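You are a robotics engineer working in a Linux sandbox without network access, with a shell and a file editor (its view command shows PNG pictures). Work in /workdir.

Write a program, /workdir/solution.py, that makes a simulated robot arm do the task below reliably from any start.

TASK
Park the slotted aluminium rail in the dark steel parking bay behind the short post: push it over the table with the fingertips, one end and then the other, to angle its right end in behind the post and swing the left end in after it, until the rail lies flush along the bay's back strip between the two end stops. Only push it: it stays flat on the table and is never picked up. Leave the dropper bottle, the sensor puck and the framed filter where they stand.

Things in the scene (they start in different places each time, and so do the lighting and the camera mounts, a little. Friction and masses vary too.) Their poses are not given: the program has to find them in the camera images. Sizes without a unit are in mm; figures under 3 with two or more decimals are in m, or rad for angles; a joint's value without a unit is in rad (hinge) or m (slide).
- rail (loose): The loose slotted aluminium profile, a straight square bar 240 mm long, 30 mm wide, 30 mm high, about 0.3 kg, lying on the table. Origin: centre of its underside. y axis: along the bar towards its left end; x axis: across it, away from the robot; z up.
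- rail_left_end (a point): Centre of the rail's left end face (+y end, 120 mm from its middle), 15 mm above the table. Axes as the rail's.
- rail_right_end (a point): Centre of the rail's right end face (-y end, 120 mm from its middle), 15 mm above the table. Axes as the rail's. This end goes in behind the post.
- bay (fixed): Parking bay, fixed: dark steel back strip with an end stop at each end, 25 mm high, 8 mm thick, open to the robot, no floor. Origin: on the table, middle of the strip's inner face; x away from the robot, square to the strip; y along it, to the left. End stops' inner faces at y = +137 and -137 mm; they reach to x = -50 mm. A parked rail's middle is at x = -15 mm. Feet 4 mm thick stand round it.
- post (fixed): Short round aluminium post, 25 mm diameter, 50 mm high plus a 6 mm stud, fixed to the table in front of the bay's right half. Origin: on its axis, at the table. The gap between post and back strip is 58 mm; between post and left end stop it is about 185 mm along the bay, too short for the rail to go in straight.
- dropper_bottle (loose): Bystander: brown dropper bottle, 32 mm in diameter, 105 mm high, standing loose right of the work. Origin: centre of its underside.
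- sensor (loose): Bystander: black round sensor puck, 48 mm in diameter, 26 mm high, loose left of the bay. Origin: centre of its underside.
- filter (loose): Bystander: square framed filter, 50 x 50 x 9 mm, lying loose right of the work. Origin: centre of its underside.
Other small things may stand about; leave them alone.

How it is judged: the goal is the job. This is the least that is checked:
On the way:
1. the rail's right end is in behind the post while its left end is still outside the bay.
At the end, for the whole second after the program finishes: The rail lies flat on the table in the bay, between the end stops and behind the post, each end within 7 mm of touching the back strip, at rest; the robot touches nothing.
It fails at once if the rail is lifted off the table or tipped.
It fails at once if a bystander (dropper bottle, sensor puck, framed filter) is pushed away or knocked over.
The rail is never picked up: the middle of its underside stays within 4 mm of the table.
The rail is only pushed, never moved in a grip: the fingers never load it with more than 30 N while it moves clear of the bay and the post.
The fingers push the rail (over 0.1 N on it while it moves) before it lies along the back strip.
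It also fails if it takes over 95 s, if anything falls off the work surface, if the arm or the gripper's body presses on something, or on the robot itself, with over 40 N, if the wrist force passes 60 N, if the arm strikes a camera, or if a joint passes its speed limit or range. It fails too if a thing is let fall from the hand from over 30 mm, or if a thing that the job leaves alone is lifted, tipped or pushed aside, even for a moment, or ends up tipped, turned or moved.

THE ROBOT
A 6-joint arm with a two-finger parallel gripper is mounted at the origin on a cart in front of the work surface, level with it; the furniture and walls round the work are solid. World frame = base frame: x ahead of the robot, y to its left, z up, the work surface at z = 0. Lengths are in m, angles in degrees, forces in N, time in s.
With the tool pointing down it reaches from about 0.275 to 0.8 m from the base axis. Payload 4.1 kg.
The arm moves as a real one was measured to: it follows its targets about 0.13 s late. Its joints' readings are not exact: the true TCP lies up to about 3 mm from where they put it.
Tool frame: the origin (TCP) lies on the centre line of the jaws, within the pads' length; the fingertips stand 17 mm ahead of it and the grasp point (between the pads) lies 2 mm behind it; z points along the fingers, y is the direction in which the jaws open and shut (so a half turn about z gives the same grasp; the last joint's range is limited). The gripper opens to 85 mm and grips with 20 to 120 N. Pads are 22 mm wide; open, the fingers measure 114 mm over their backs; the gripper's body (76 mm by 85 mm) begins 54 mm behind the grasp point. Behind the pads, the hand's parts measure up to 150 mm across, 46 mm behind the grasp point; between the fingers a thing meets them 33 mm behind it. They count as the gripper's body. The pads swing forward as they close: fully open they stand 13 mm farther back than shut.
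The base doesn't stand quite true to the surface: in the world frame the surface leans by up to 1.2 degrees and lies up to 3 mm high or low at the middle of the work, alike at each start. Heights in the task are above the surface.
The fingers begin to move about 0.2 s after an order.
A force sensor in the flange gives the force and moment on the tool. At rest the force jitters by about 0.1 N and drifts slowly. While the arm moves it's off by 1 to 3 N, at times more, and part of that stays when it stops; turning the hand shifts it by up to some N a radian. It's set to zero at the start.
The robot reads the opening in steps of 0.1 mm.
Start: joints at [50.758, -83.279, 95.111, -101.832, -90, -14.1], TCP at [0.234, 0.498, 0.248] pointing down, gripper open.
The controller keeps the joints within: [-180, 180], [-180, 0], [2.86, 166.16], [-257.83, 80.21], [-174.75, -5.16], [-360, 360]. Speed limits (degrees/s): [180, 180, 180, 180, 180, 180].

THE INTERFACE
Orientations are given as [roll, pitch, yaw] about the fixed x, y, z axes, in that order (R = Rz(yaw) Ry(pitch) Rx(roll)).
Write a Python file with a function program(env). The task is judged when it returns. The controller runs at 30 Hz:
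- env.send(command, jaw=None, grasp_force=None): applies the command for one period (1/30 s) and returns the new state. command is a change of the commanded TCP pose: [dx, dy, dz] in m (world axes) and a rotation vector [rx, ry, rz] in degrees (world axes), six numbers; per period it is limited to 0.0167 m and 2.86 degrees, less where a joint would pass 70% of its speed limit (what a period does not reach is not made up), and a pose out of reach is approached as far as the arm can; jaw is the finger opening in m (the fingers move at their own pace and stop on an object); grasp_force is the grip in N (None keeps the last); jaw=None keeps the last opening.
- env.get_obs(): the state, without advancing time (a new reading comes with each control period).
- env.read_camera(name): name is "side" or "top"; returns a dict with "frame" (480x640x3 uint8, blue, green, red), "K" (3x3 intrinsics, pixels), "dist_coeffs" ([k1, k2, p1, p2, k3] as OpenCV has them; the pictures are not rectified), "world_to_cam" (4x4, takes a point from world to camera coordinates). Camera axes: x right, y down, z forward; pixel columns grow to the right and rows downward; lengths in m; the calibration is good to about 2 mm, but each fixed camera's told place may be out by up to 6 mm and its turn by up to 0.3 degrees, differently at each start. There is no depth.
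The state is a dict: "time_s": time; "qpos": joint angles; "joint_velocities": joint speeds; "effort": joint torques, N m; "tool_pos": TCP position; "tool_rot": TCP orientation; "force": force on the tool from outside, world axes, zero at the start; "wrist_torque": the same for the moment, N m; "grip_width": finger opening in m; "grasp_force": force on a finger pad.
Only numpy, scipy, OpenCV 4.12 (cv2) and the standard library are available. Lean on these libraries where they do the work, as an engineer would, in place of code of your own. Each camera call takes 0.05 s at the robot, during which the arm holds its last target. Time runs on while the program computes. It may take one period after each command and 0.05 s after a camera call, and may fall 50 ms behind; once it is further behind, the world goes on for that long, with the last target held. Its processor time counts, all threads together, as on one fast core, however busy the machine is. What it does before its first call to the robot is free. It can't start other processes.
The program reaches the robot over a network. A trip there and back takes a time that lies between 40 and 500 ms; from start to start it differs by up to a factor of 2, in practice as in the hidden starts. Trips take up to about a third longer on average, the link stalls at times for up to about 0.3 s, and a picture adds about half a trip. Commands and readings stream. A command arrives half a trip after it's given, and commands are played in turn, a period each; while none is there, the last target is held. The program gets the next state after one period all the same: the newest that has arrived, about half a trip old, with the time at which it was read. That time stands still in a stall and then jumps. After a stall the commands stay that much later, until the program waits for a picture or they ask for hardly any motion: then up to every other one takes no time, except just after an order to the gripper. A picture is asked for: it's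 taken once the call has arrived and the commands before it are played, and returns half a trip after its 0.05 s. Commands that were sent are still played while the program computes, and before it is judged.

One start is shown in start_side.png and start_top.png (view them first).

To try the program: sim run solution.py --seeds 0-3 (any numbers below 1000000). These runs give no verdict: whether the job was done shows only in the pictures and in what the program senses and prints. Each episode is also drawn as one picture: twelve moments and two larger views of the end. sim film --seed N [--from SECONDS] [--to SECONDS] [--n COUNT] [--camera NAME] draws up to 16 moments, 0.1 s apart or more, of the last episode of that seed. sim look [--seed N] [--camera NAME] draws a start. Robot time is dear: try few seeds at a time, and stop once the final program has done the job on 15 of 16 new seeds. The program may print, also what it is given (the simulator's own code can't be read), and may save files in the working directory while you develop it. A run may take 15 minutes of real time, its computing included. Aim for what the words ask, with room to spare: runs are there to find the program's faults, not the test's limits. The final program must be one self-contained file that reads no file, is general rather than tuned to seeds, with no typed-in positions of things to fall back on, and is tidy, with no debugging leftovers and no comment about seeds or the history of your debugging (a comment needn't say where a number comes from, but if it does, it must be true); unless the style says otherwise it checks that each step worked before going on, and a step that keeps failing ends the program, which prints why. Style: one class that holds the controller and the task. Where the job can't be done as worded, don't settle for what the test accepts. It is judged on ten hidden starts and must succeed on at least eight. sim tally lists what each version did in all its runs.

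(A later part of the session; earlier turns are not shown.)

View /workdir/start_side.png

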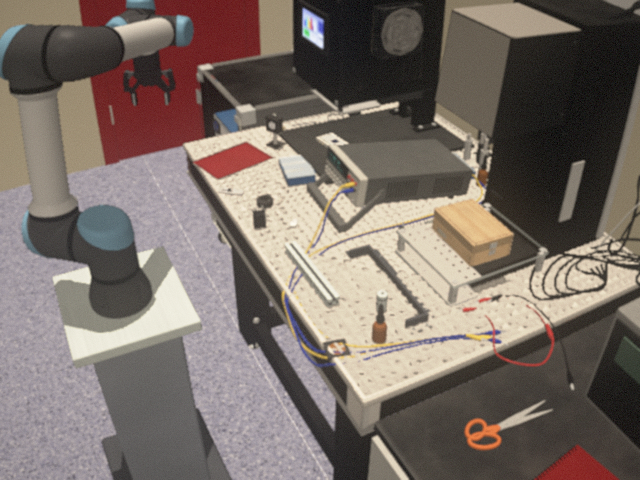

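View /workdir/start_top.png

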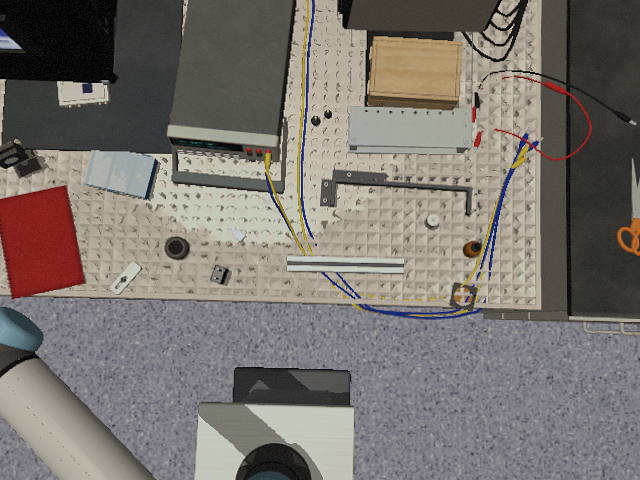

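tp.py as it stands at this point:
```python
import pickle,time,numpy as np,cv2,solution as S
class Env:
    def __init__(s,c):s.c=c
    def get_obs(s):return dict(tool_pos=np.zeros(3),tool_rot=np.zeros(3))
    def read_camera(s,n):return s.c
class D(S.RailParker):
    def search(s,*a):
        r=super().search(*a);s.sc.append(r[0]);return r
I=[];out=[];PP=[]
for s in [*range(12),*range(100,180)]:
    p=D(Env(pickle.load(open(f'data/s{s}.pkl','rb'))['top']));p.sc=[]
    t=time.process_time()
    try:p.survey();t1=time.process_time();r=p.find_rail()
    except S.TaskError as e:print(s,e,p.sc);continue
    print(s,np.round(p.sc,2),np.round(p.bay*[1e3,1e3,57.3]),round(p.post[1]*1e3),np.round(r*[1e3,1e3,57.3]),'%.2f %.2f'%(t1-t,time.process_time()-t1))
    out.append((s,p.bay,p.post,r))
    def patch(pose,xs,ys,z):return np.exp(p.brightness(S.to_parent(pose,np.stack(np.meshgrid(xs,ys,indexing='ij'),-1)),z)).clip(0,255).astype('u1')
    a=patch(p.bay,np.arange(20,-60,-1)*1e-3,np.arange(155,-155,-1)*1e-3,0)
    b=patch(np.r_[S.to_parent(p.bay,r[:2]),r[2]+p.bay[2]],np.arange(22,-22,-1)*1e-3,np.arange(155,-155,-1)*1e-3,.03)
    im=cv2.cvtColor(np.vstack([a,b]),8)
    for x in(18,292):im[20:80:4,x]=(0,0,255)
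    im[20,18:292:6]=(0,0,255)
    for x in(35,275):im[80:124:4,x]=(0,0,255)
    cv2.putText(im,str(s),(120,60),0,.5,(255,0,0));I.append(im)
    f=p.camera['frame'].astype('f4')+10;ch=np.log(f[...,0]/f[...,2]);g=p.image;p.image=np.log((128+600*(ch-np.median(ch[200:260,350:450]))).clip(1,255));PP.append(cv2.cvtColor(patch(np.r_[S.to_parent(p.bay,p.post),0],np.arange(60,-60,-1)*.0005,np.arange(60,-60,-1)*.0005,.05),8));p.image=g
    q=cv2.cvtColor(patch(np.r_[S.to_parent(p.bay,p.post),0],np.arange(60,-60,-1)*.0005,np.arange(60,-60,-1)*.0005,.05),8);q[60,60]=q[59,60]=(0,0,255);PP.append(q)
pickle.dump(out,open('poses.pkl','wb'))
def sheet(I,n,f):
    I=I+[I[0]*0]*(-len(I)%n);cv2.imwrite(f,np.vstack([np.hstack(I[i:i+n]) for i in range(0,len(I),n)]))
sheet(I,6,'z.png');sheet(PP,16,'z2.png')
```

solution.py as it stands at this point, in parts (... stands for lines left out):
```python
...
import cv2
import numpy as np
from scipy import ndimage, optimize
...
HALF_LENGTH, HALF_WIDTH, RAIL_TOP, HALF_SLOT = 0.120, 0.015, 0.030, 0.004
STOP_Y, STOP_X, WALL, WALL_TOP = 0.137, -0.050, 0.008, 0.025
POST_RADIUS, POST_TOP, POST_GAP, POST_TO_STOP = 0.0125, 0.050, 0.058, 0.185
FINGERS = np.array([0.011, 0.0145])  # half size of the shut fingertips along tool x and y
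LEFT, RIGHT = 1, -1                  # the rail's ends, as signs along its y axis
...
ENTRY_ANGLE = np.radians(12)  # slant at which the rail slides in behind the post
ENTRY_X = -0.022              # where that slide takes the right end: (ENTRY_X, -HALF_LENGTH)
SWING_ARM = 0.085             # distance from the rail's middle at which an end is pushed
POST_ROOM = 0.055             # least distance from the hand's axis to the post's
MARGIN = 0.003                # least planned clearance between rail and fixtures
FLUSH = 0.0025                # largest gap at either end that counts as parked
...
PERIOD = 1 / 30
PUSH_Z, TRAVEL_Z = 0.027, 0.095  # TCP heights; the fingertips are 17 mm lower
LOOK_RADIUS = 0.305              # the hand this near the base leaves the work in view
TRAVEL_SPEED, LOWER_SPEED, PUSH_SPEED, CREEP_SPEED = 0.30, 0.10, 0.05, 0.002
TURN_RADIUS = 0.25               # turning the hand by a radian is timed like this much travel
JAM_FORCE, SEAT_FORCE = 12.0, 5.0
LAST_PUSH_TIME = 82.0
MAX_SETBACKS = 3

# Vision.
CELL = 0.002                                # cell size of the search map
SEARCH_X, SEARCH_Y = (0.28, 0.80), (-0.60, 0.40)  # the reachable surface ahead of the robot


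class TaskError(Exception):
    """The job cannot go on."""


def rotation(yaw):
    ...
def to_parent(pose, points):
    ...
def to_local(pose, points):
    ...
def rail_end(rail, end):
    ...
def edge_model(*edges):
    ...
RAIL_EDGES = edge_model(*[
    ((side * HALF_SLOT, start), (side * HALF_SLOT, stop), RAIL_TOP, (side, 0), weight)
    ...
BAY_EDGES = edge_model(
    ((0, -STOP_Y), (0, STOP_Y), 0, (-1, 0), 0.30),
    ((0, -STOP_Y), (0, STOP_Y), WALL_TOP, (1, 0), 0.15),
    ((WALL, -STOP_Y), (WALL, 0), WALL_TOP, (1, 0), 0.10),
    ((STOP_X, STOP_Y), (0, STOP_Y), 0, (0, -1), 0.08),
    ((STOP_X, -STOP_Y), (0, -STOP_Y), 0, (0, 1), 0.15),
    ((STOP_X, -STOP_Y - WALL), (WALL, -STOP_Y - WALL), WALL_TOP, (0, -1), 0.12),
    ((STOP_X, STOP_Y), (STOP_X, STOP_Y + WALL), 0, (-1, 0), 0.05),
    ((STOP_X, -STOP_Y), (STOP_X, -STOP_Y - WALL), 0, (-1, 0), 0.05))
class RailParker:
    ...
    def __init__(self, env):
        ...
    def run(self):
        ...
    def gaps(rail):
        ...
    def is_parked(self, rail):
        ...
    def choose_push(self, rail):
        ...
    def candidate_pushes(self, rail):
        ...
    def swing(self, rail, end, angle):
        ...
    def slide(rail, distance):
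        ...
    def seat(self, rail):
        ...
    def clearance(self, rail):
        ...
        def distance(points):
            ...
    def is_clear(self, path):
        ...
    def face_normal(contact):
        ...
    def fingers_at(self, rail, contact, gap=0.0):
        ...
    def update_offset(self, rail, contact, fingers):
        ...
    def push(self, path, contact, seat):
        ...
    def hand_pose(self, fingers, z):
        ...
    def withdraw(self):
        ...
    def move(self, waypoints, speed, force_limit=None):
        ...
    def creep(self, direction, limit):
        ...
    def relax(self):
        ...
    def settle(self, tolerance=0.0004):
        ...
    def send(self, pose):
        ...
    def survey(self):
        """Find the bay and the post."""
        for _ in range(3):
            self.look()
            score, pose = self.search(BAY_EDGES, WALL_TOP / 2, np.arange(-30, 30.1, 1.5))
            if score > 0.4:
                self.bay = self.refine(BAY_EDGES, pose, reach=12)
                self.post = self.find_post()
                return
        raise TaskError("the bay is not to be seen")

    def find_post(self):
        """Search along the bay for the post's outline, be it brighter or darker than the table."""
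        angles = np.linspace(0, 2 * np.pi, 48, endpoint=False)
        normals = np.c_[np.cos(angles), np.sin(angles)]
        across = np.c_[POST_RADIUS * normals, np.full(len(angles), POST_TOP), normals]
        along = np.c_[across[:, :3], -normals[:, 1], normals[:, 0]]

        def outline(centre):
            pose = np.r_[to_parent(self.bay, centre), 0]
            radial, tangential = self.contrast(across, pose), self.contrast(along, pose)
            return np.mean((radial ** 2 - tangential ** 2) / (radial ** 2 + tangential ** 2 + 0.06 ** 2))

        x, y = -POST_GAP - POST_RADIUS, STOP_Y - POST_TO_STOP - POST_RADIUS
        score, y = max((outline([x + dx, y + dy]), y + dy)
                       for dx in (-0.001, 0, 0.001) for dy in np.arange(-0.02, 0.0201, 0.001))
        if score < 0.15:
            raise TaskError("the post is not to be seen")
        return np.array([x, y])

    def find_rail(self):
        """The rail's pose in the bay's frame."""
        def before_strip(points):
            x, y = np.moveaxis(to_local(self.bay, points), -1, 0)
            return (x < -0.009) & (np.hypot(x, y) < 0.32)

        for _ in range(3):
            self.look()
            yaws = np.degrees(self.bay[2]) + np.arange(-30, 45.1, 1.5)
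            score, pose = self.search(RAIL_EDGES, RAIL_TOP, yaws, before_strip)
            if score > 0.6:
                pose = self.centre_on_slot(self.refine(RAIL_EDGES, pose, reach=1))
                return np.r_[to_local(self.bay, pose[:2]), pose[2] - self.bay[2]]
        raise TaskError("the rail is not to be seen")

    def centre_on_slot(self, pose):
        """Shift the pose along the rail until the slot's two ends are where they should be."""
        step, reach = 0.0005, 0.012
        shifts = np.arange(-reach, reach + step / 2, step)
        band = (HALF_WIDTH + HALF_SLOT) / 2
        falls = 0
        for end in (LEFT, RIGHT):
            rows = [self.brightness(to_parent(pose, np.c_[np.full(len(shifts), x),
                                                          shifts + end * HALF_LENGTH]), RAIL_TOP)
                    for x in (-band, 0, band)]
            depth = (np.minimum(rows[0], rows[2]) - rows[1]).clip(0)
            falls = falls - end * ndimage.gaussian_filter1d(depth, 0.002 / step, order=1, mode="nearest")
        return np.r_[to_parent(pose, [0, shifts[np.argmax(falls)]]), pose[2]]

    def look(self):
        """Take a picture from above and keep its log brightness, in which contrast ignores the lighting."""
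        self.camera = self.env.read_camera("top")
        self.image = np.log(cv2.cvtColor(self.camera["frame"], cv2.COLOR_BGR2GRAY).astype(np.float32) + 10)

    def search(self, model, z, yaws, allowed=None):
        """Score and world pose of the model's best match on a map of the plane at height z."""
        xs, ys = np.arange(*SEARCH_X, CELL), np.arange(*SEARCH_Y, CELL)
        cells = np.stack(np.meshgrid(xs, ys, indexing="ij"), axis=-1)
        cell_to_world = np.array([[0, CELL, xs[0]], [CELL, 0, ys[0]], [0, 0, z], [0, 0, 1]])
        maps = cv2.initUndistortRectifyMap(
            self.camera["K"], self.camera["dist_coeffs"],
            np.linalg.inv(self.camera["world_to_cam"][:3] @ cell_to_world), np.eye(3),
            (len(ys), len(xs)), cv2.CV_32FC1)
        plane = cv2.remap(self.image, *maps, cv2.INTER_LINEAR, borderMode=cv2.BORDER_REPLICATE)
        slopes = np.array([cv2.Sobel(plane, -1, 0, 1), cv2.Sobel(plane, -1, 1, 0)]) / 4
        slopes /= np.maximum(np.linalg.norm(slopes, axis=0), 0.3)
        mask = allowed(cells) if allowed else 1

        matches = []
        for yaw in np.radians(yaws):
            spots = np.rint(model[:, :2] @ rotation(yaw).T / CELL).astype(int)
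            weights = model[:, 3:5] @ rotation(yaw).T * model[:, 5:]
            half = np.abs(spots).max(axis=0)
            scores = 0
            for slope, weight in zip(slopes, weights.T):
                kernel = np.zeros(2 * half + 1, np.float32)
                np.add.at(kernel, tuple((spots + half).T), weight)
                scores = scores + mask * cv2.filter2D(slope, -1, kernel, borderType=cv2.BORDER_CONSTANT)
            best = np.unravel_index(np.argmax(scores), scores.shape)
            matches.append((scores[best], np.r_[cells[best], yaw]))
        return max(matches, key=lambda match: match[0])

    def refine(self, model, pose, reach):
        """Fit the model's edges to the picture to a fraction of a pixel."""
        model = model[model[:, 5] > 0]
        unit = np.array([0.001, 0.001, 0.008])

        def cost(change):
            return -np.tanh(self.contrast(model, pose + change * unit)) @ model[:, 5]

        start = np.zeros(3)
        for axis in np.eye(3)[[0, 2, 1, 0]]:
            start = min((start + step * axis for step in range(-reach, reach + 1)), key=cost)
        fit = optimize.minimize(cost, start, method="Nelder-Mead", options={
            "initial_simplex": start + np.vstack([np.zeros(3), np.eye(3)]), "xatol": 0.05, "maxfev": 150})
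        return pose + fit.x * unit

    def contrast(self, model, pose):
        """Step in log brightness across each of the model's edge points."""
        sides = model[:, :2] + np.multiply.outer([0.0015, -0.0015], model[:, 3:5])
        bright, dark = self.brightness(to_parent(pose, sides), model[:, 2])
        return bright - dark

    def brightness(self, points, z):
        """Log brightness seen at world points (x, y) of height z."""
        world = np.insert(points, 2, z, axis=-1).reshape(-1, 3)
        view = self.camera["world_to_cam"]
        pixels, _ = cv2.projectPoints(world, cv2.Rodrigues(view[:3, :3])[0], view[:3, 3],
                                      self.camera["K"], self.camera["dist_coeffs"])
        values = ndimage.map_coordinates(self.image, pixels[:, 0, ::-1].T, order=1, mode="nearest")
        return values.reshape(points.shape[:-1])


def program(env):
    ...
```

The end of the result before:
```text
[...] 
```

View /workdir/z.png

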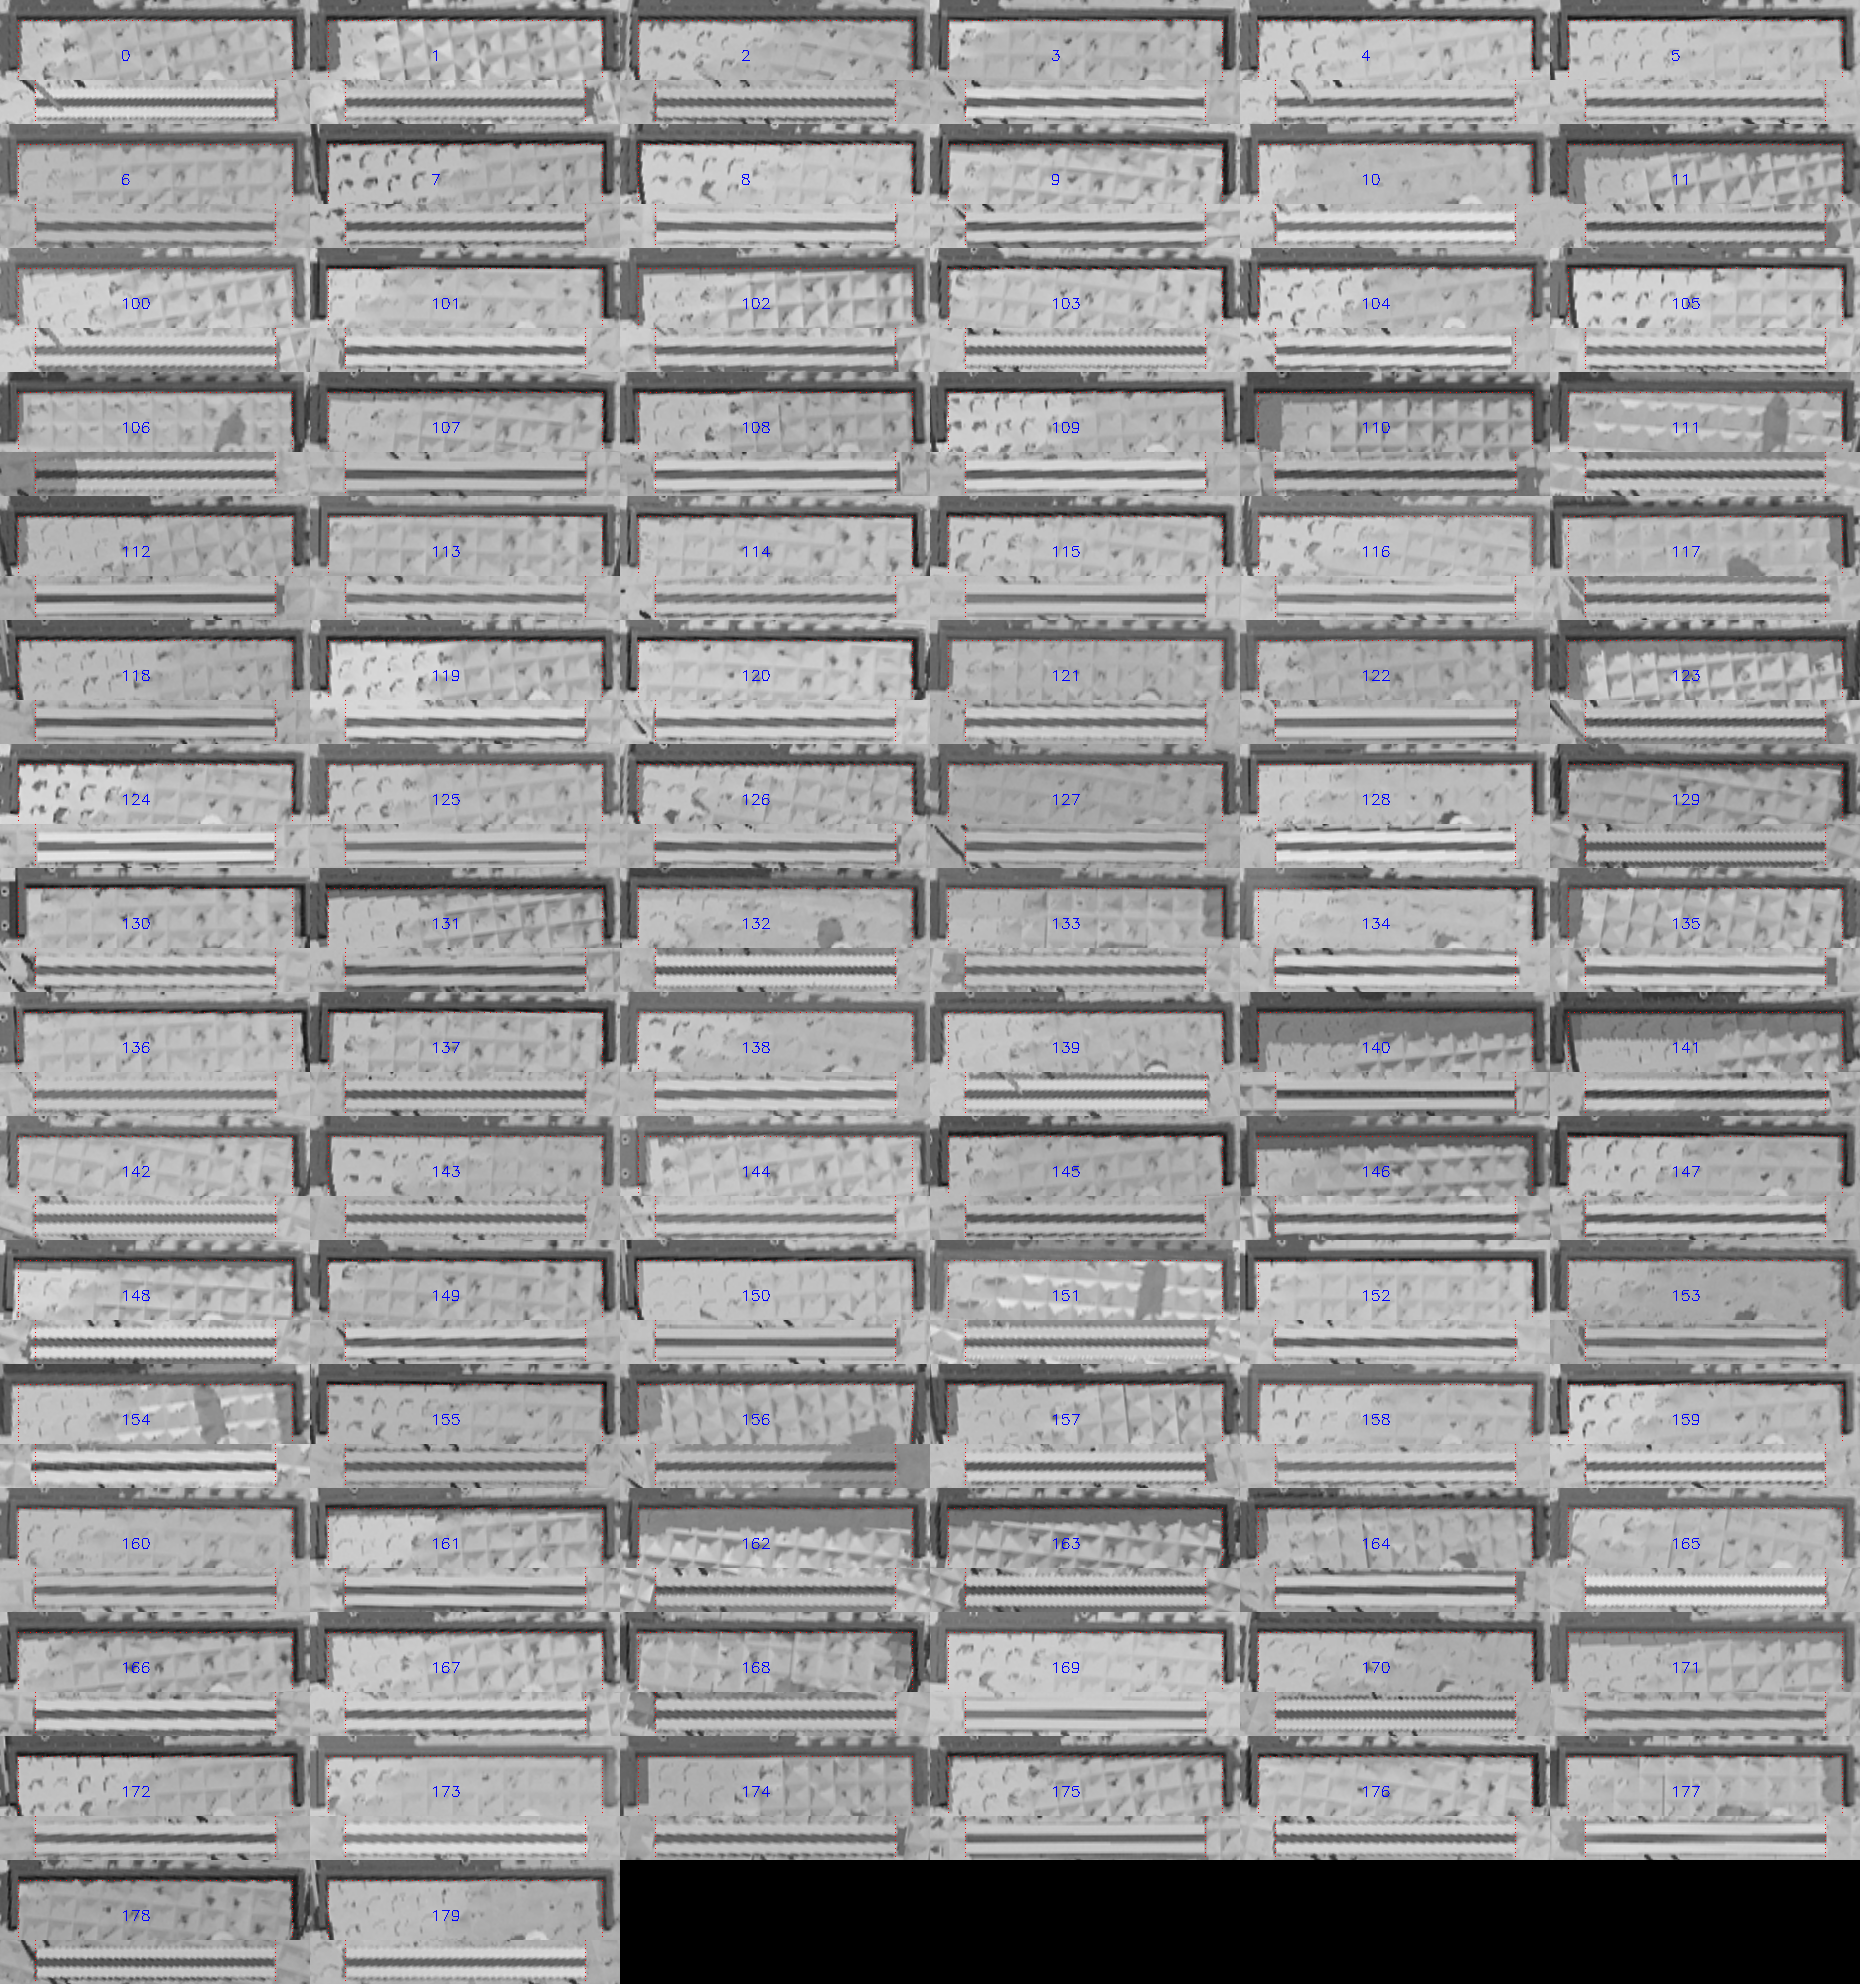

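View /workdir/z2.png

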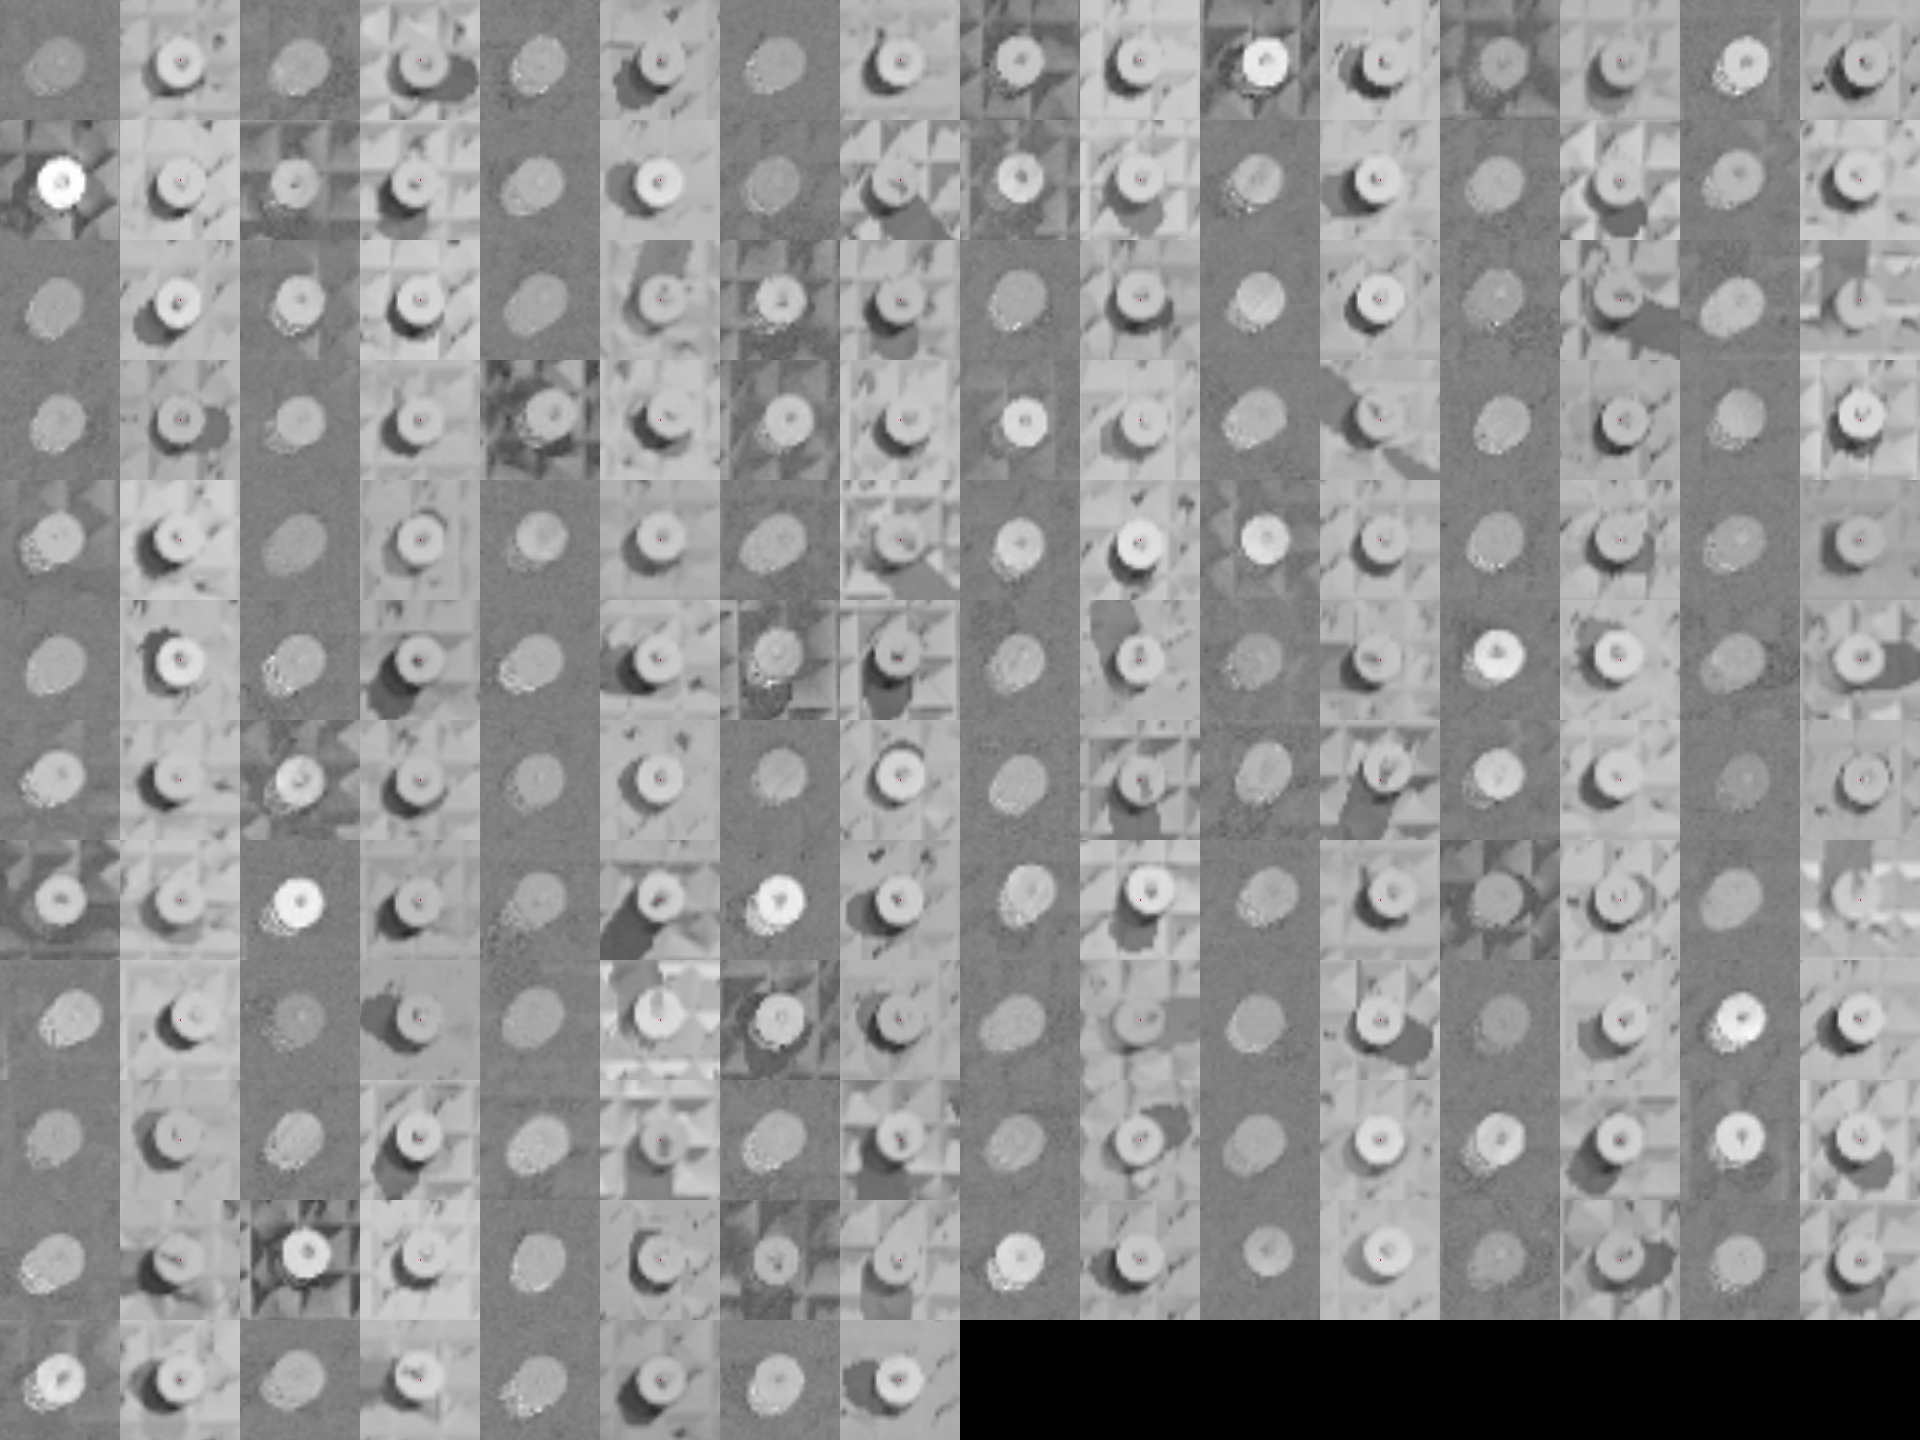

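```bash
cd /workdir; python3 - <<'E'
s=open('solution.py').read()
a=s.index('    def find_post');b=s.index('    def find_rail')
s=s[:a]+'''    def find_post(self):
        """The post's position in the bay's frame: the patch that is bluer than the table round it."""
        blue, _, red = cv2.split(np.log(self.camera["frame"].astype(np.float32) + 10))
        step = 0.0005
        spread = np.arange(-0.045, 0.045, step)
        nominal = np.array([-POST_GAP - POST_RADIUS, STOP_Y - POST_TO_STOP - POST_RADIUS])
        cells = nominal + np.stack(np.meshgrid(spread, spread, indexing="ij"), axis=-1)
        tint = self.sample(blue - red, to_parent(self.bay, cells), POST_TOP)

        # Only the half of the top's rim that faces away from the camera stands out against the table.
        eye = to_local(self.bay, np.linalg.inv(self.camera["world_to_cam"])[:2, 3])
        angles = np.arctan2(*(nominal - eye)[::-1]) + np.radians(np.linspace(-100, 100, 41))
        rim = np.c_[np.cos(angles), np.sin(angles)]
        scores = np.mean([np.tanh((np.roll(tint, -np.rint(point * (POST_RADIUS - 0.002) / step).astype(int), (0, 1))
                                   - np.roll(tint, -np.rint(point * (POST_RADIUS + 0.002) / step).astype(int), (0, 1))) / 0.1)
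                          for point in rim], axis=0)
        scores[np.any(np.abs(cells - nominal) > [0.012, 0.025], axis=-1)] = 0
        best = np.unravel_index(np.argmax(scores), scores.shape)
        self.sc.append(scores[best])
        return cells[best]

'''+s[b:]
a=s.index('    def search');b=s.index('    def refine')
s=s[:a]+'''    def search(self, model, yaws, allowed=None):
        """Score and world pose of the model's best match, to a cell of the search map."""
        cells = np.stack(np.meshgrid(SEARCH_X, SEARCH_Y, indexing="ij"), axis=-1)
        levels = [(model[model[:, 2] == z], self.slopes(z)) for z in np.unique(model[:, 2])]
        mask = allowed(cells) if allowed else 1
        matches = []
        for yaw in np.radians(yaws):
            scores = 0
            for edges, slopes in levels:
                spots = np.rint(edges[:, :2] @ rotation(yaw).T / CELL).astype(int)
                weights = edges[:, 3:5] @ rotation(yaw).T * edges[:, 5:]
                half = np.abs(spots).max(axis=0)
                for slope, weight in zip(slopes, weights.T):
                    kernel = np.zeros(2 * half + 1, np.float32)
                    np.add.at(kernel, tuple((spots + half).T), weight)
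                    scores = scores + cv2.filter2D(slope, -1, kernel, borderType=cv2.BORDER_CONSTANT)
            best = np.unravel_index(np.argmax(scores * mask), scores.shape)
            matches.append((scores[best], np.r_[cells[best], yaw]))
        return max(matches, key=lambda match: match[0])

    def slopes(self, z):
        """Brightness gradient, clipped to unit length, over the search map at height z."""
        cell_to_world = np.array([[0, CELL, SEARCH_X[0]], [CELL, 0, SEARCH_Y[0]], [0, 0, z], [0, 0, 1]])
        maps = cv2.initUndistortRectifyMap(
            self.camera["K"], self.camera["dist_coeffs"],
            np.linalg.inv(self.camera["world_to_cam"][:3] @ cell_to_world), np.eye(3),
            (len(SEARCH_Y), len(SEARCH_X)), cv2.CV_32FC1)
        plane = cv2.remap(self.image, *maps, cv2.INTER_LINEAR, borderMode=cv2.BORDER_REPLICATE)
        slopes = np.array([cv2.Sobel(plane, -1, 0, 1), cv2.Sobel(plane, -1, 1, 0)]) / 4
        return slopes / np.maximum(np.linalg.norm(slopes, axis=0), 0.3)

'''+s[b:]
s=s.replace('search(BAY_EDGES, WALL_TOP / 2,','search(BAY_EDGES,').replace('search(RAIL_EDGES, RAIL_TOP,','search(RAIL_EDGES,')
s=s.replace('''CELL = 0.002                                # cell size of the search map
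SEARCH_X, SEARCH_Y = (0.28, 0.80), (-0.60, 0.40)  # the reachable surface ahead of the robot''','''CELL = 0.002  # cell size of the search map, which covers the surface ahead of the robot
SEARCH_X, SEARCH_Y = np.arange(0.28, 0.80, CELL), np.arange(-0.60, 0.40, CELL)''')
s=s.replace('self.brightness(to_parent(pose, np.c_[np.full(len(shifts), x),\n                                                          shifts + end * HALF_LENGTH]), RAIL_TOP)','self.sample(self.image, to_parent(pose, np.insert(along, 0, x, axis=1)), RAIL_TOP)').replace("        for end in (LEFT, RIGHT):\n            rows","        for end in (LEFT, RIGHT):\n            along = shifts[:, None] + end * HALF_LENGTH\n            rows")
s=s.replace('self.brightness(to_parent(pose, sides)','self.sample(self.image, to_parent(pose, sides)').replace('''def brightness(self, points, z):
        """Log brightness seen at''','''def sample(self, image, points, z):
        """The image's values where it shows''').replace('map_coordinates(self.image','map_coordinates(image')
open('solution.py','w').write(s)
t=open('tp.py').read().replace('p.brightness(','p.sample(p.image,').replace('round(p.post[1]*1e3)','np.round(p.post*1e3,1)')
open('tp.py','w').write(t)
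E
python3 tp.py
```

View /workdir/z.png

```text
0 [0.93 0.44 0.95] [ 611. -274.  -10.] [-71.5 -51. ] [-161.  132.  -10.] 1.51 0.90
1 [0.82 0.63 1.01] [ 605. -269.   -8.] [-72.  -53.5] [-170.  116.   -7.] 1.49 0.92
2 [0.89 0.62 0.99] [ 600. -169.    9.] [-71.  -61.5] [-160.   77.    2.] 1.50 0.94
3 [0.95 0.55 0.98] [ 597. -283.    2.] [-71.  -60.5] [-155.   82.    2.] 1.52 0.74
4 [0.89 0.84 0.97] [ 606. -238.   -9.] [-71.5 -60.5] [-149.  108.    1.] 1.02 0.63
5 [0.94 0.91 0.96] [ 609. -197.   -5.] [-72.  -61.5] [-176.  134.   -5.] 1.02 0.64
6 [0.85 0.71 0.98] [ 607. -265.   -2.] [-71.5 -56. ] [-156.   84.    9.] 1.37 0.86
7 [0.89 0.86 1.01] [ 610. -184.   -6.] [-71.5 -52. ] [-152.  103.   -4.] 1.44 0.86
8 [0.8  0.97 1.01] [ 601. -175.    6.] [-71.5 -60.5] [-175.  105.   -4.] 1.44 0.89
9 [0.94 0.65 0.99] [ 619. -268.    6.] [-71.5 -50. ] [-178.  102.   -9.] 1.41 0.86
10 [0.91 0.67 1.  ] [ 614. -279.   -7.] [-71.5 -67. ] [-165.  132.   -3.] 1.08 0.61
11 [0.82 0.51 0.98] [ 590. -242.  -10.] [-71.5 -50.5] [-147.  113.    1.] 1.31 0.89
100 [0.85 0.82 0.96] [ 615. -228.  -10.] [-70. -58.] [-155.   87.   -4.] 1.45 0.92
101 [0.91 0.7  0.98] [ 618. -263.    2.] [-70. -50.] [-146.   90.    5.] 1.45 0.95
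102 [0.82 0.67 0.97] [ 601. -229.   -4.] [-71.5 -59.5] [-145.   90.   -2.] 1.42 0.93
103 [0.74 0.71 0.97] [ 605. -281.    7.] [-68. -68.] [-154.  102.    7.] 1.41 0.93
104 [0.83 0.57 0.98] [ 614. -213.   -8.] [-72.5 -53.5] [-156.  122.    2.] 1.42 0.93
105 [0.78 0.8  0.96] [ 611. -172.   -0.] [-71. -65.] [-158.   93.    6.] 1.53 0.93
106 [0.68 0.58 0.97] [ 618. -308.   -1.] [-69.5 -65.5] [-167.   79.   -9.] 1.03 0.91
107 [0.92 0.79 1.01] [ 612. -247.    5.] [-70.5 -67.5] [-172.  126.   -5.] 1.56 0.92
108 [0.89 0.62 0.96] [ 616. -226.   -3.] [-68. -66.] [-162.  117.    2.] 1.43 0.98
109 [0.93 0.76 1.  ] [ 610. -195.   -4.] [-69.5 -64.5] [-160.  138.    1.] 1.55 0.94
110 [0.82 0.57 0.97] [ 618. -243.    0.] [-67.5 -50. ] [-173.  106.   -4.] 1.50 0.97
111 [0.81 0.74 0.96] [ 602. -288.    3.] [-71.5 -66. ] [-171.   88.    6.] 1.55 1.00
112 [0.8  0.67 0.97] [ 601. -194.  -10.] [-70.5 -58.5] [-167.  120.    8.] 1.57 0.98
113 [0.86 0.71 0.94] [ 600. -291.    2.] [-71. -48.] [-177.  119.    4.] 1.53 1.00
114 [0.73 0.68 0.98] [ 613. -294.    4.] [-68. -56.] [-147.   83.  -10.] 1.54 0.98
115 [0.87 0.79 0.95] [ 613. -229.    7.] [-71.  -66.5] [-171.  103.   -6.] 1.57 1.00
116 [0.83 0.84 0.96] [ 602. -191.    9.] [-72.5 -58. ] [-168.  105.   -6.] 1.57 0.83
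117 [0.61 0.63 1.01] [ 619. -297.   -3.] [-68. -61.] [-173.  117.   -3.] 0.96 0.61
118 [0.91 0.68 0.99] [ 617. -180.   -6.] [-70.5 -68.5] [-164.  128.    8.] 0.99 0.61
119 [0.9  0.65 0.95] [ 616. -208.   -8.] [-68. -68.] [-157.  134.   10.] 1.09 0.70
120 [0.78 0.75 0.95] [ 615. -305.    3.] [-69. -58.] [-145.  115.    0.] 0.97 0.62
121 [0.86 0.54 0.99] [ 612. -271.    2.] [-70. -52.] [-171.   79.    5.] 0.99 0.62
122 [0.82 0.69 0.97] [ 615. -290.   -6.] [-68.5 -57. ] [-147.  135.    4.] 0.99 0.63
123 [0.77 0.68 1.01] [ 613. -296.   -7.] [-69.5 -61. ] [-150.  122.   -5.] 0.99 0.63
124 [0.85 0.79 1.02] [ 613. -201.    5.] [-72.5 -49. ] [-164.   97.   -7.] 1.00 0.62
125 [0.84 0.85 0.95] [ 616. -243.   -7.] [-69.5 -52.5] [-167.   84.    6.] 0.99 0.63
126 [0.73 0.61 0.97] [ 599. -181.   10.] [-69.  -68.5] [-160.   83.   -8.] 1.00 0.65
127 [0.78 0.51 0.99] [ 600. -283.    8.] [-70.5 -57. ] [-170.   79.   -6.] 1.01 0.63
128 [0.87 0.64 0.99] [ 611. -245.   -2.] [-71.  -57.5] [-162.  100.   -2.] 0.98 0.61
129 [0.89 0.7  1.01] [ 606. -279.    8.] [-70.5 -53. ] [-148.   94.   12.] 1.00 0.71
130 [0.86 0.65 1.03] [ 608. -294.   -2.] [-70.  -67.5] [-154.   69.    7.] 1.40 0.77
131 [0.85 0.76 1.01] [ 611. -228.   -7.] [-67.5 -49. ] [-155.  130.    5.] 1.07 0.62
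132 [0.86 0.73 0.99] [ 602. -199.    8.] [-70.  -58.5] [-147.   93.   12.] 0.99 0.65
133 [0.9  0.5  0.96] [ 618. -241.    1.] [-69.5 -64.5] [-159.  113.    5.] 0.97 0.62
134 [0.67 0.92 0.98] [ 621. -246.    6.] [-68. -52.] [-172.  102.   -2.] 1.02 0.85
135 [0.7  0.65 0.96] [ 609. -273.   10.] [-70.  -65.5] [-149.  111.   -6.] 1.10 0.64
136 [0.59 0.78 0.95] [ 603. -309.   -3.] [-68. -56.] [-173.  130.   -7.] 1.26 0.61
137 [0.85 0.84 0.95] [ 615. -273.    2.] [-71. -60.] [-176.  104.    8.] 0.97 0.61
138 [0.81 0.59 0.97] [ 611. -203.    9.] [-70.  -58.5] [-176.  116.   -4.] 0.98 0.63
139 [0.75 0.68 0.99] [ 610. -237.   -9.] [-67.5 -64. ] [-148.  129.   -8.] 1.10 0.64
140 [0.94 0.67 1.01] [ 613. -224.   -6.] [-70.5 -57.5] [-172.  135.    6.] 0.97 0.60
141 [0.49 0.58 1.01] [ 613. -174.   -7.] [-63.5 -57. ] [-158.  128.   -1.] 0.99 0.59
142 [0.65 0.82 0.98] [ 600. -299.    9.] [-67.5 -52.5] [-167.  103.    8.] 0.93 0.67
143 [0.79 0.4  0.99] [ 608. -174.    3.] [-70. -51.] [-163.   84.    8.] 0.94 0.60
144 [0.69 0.82 0.96] [ 614. -305.   -9.] [-71. -67.] [-162.   85.    1.] 0.94 0.59
145 [0.95 0.94 0.98] [ 610. -274.   -6.] [-72. -56.] [-170.  130.   -1.] 0.95 0.59
146 [0.71 0.62 0.93] [ 615. -260.   -4.] [-68.5 -67.5] [-176.   81.   -3.] 0.93 0.59
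147 [0.89 0.93 1.01] [ 618. -202.    1.] [-71. -64.] [-165.   81.   -7.] 1.07 0.79
148 [0.55 0.73 0.96] [ 613. -239.    3.] [-66. -50.] [-156.  116.   12.] 1.27 0.81
149 [0.83 0.65 1.  ] [ 602. -276.    5.] [-67.5 -66. ] [-154.  103.   -7.] 1.21 0.61
150 [0.9  0.74 1.  ] [ 599. -182.   -3.] [-69.5 -54. ] [-168.   96.    3.] 0.94 0.60
151 [0.54 0.6  0.96] [ 611. -266.    4.] [-67.5 -58. ] [-164.  109.   11.] 1.34 0.81
152 [0.74 0.75 1.01] [ 605. -279.    1.] [-68.  -52.5] [-167.  118.    4.] 1.26 0.58
153 [0.83 0.42 1.  ] [ 618. -236.    7.] [-69.5 -51. ] [-147.   76.   -5.] 0.98 0.60
154 [0.71 0.54 1.02] [ 613. -226.   -6.] [-67. -65.] [-148.   94.   12.] 0.94 0.59
155 [0.94 0.86 0.96] [ 606. -195.    3.] [-70.  -55.5] [-167.   95.    7.] 0.93 0.59
156 [0.84 0.65 0.97] [ 602. -312.   -9.] [-70.5 -54.5] [-172.   81.   -1.] 1.08 0.80
157 [0.86 0.57 0.99] [ 603. -191.   -6.] [-70.5 -51. ] [-150.  116.   -9.] 1.28 0.80
158 [0.92 0.47 0.95] [ 618. -201.    2.] [-70.5 -48.5] [-172.  129.   -8.] 1.25 0.80
159 [0.94 0.91 0.98] [ 614. -230.   -5.] [-69.5 -62.5] [-172.   94.   -8.] 1.25 0.85
160 [0.88 0.6  0.96] [ 611. -230.    3.] [-68. -63.] [-162.  104.   -7.] 1.39 0.88
161 [0.85 0.69 0.98] [ 608. -211.   -5.] [-68.5 -66.5] [-162.  109.    5.] 1.37 0.83
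162 [0.81 0.67 1.06] [ 601. -279.    6.] [-71.  -57.5] [-158.  111.    8.] 0.95 0.60
163 [0.76 0.65 0.99] [ 616. -310.    6.] [-68.5 -58.5] [-161.  130.   11.] 0.94 0.60
164 [0.81 0.62 0.99] [ 600. -263.   -7.] [-70.5 -49. ] [-175.   82.    9.] 0.94 0.59
165 [0.85 0.63 0.98] [ 608. -231.    9.] [-70.5 -67.5] [-146.  134.   13.] 0.95 0.61
166 [0.89 0.86 0.99] [ 614. -290.   -6.] [-69.5 -56. ] [-167.  133.   12.] 0.96 0.60
167 [0.81 0.9  0.95] [ 601. -222.   -7.] [-69. -61.] [-147.   96.    1.] 1.06 0.96
168 [0.7  0.72 0.94] [ 605. -310.    6.] [-70. -61.] [-175.  104.    8.] 1.53 0.97
169 [0.78 0.91 1.  ] [ 609. -205.    4.] [-67.5 -65. ] [-154.   83.   -3.] 1.49 0.80
170 [0.88 0.68 0.98] [ 614. -177.    9.] [-69.5 -50.5] [-156.  116.   10.] 1.51 0.82
171 [0.87 0.67 0.99] [ 601. -206.   -5.] [-70.5 -56. ] [-148.  114.    7.] 1.02 0.64
172 [0.87 0.86 0.98] [ 602. -183.   -4.] [-69.5 -62.5] [-172.  127.   -1.] 1.00 0.64
173 [0.69 0.66 0.97] [ 601. -243.   -0.] [-66.  -56.5] [-147.  135.   10.] 1.12 0.66
174 [0.8  0.54 1.01] [ 617. -196.   -2.] [-68.5 -58.5] [-149.  119.   11.] 0.96 0.60
175 [0.88 0.71 0.98] [ 610. -238.  -10.] [-71.  -62.5] [-170.   96.    7.] 0.96 0.61
176 [0.91 0.86 0.98] [ 618. -293.    7.] [-70.  -62.5] [-172.  118.    5.] 0.96 0.60
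177 [0.71 0.68 0.98] [ 609. -270.    1.] [-68.5 -66.5] [-173.  115.   -0.] 0.96 0.60
178 [0.72 0.62 0.98] [ 613. -305.    5.] [-71. -55.] [-173.   93.   11.] 0.98 0.63
179 [0.89 0.78 0.98] [ 617. -180.   -8.] [-70.5 -66.5] [-165.  134.  -10.] 1.22 0.61
```

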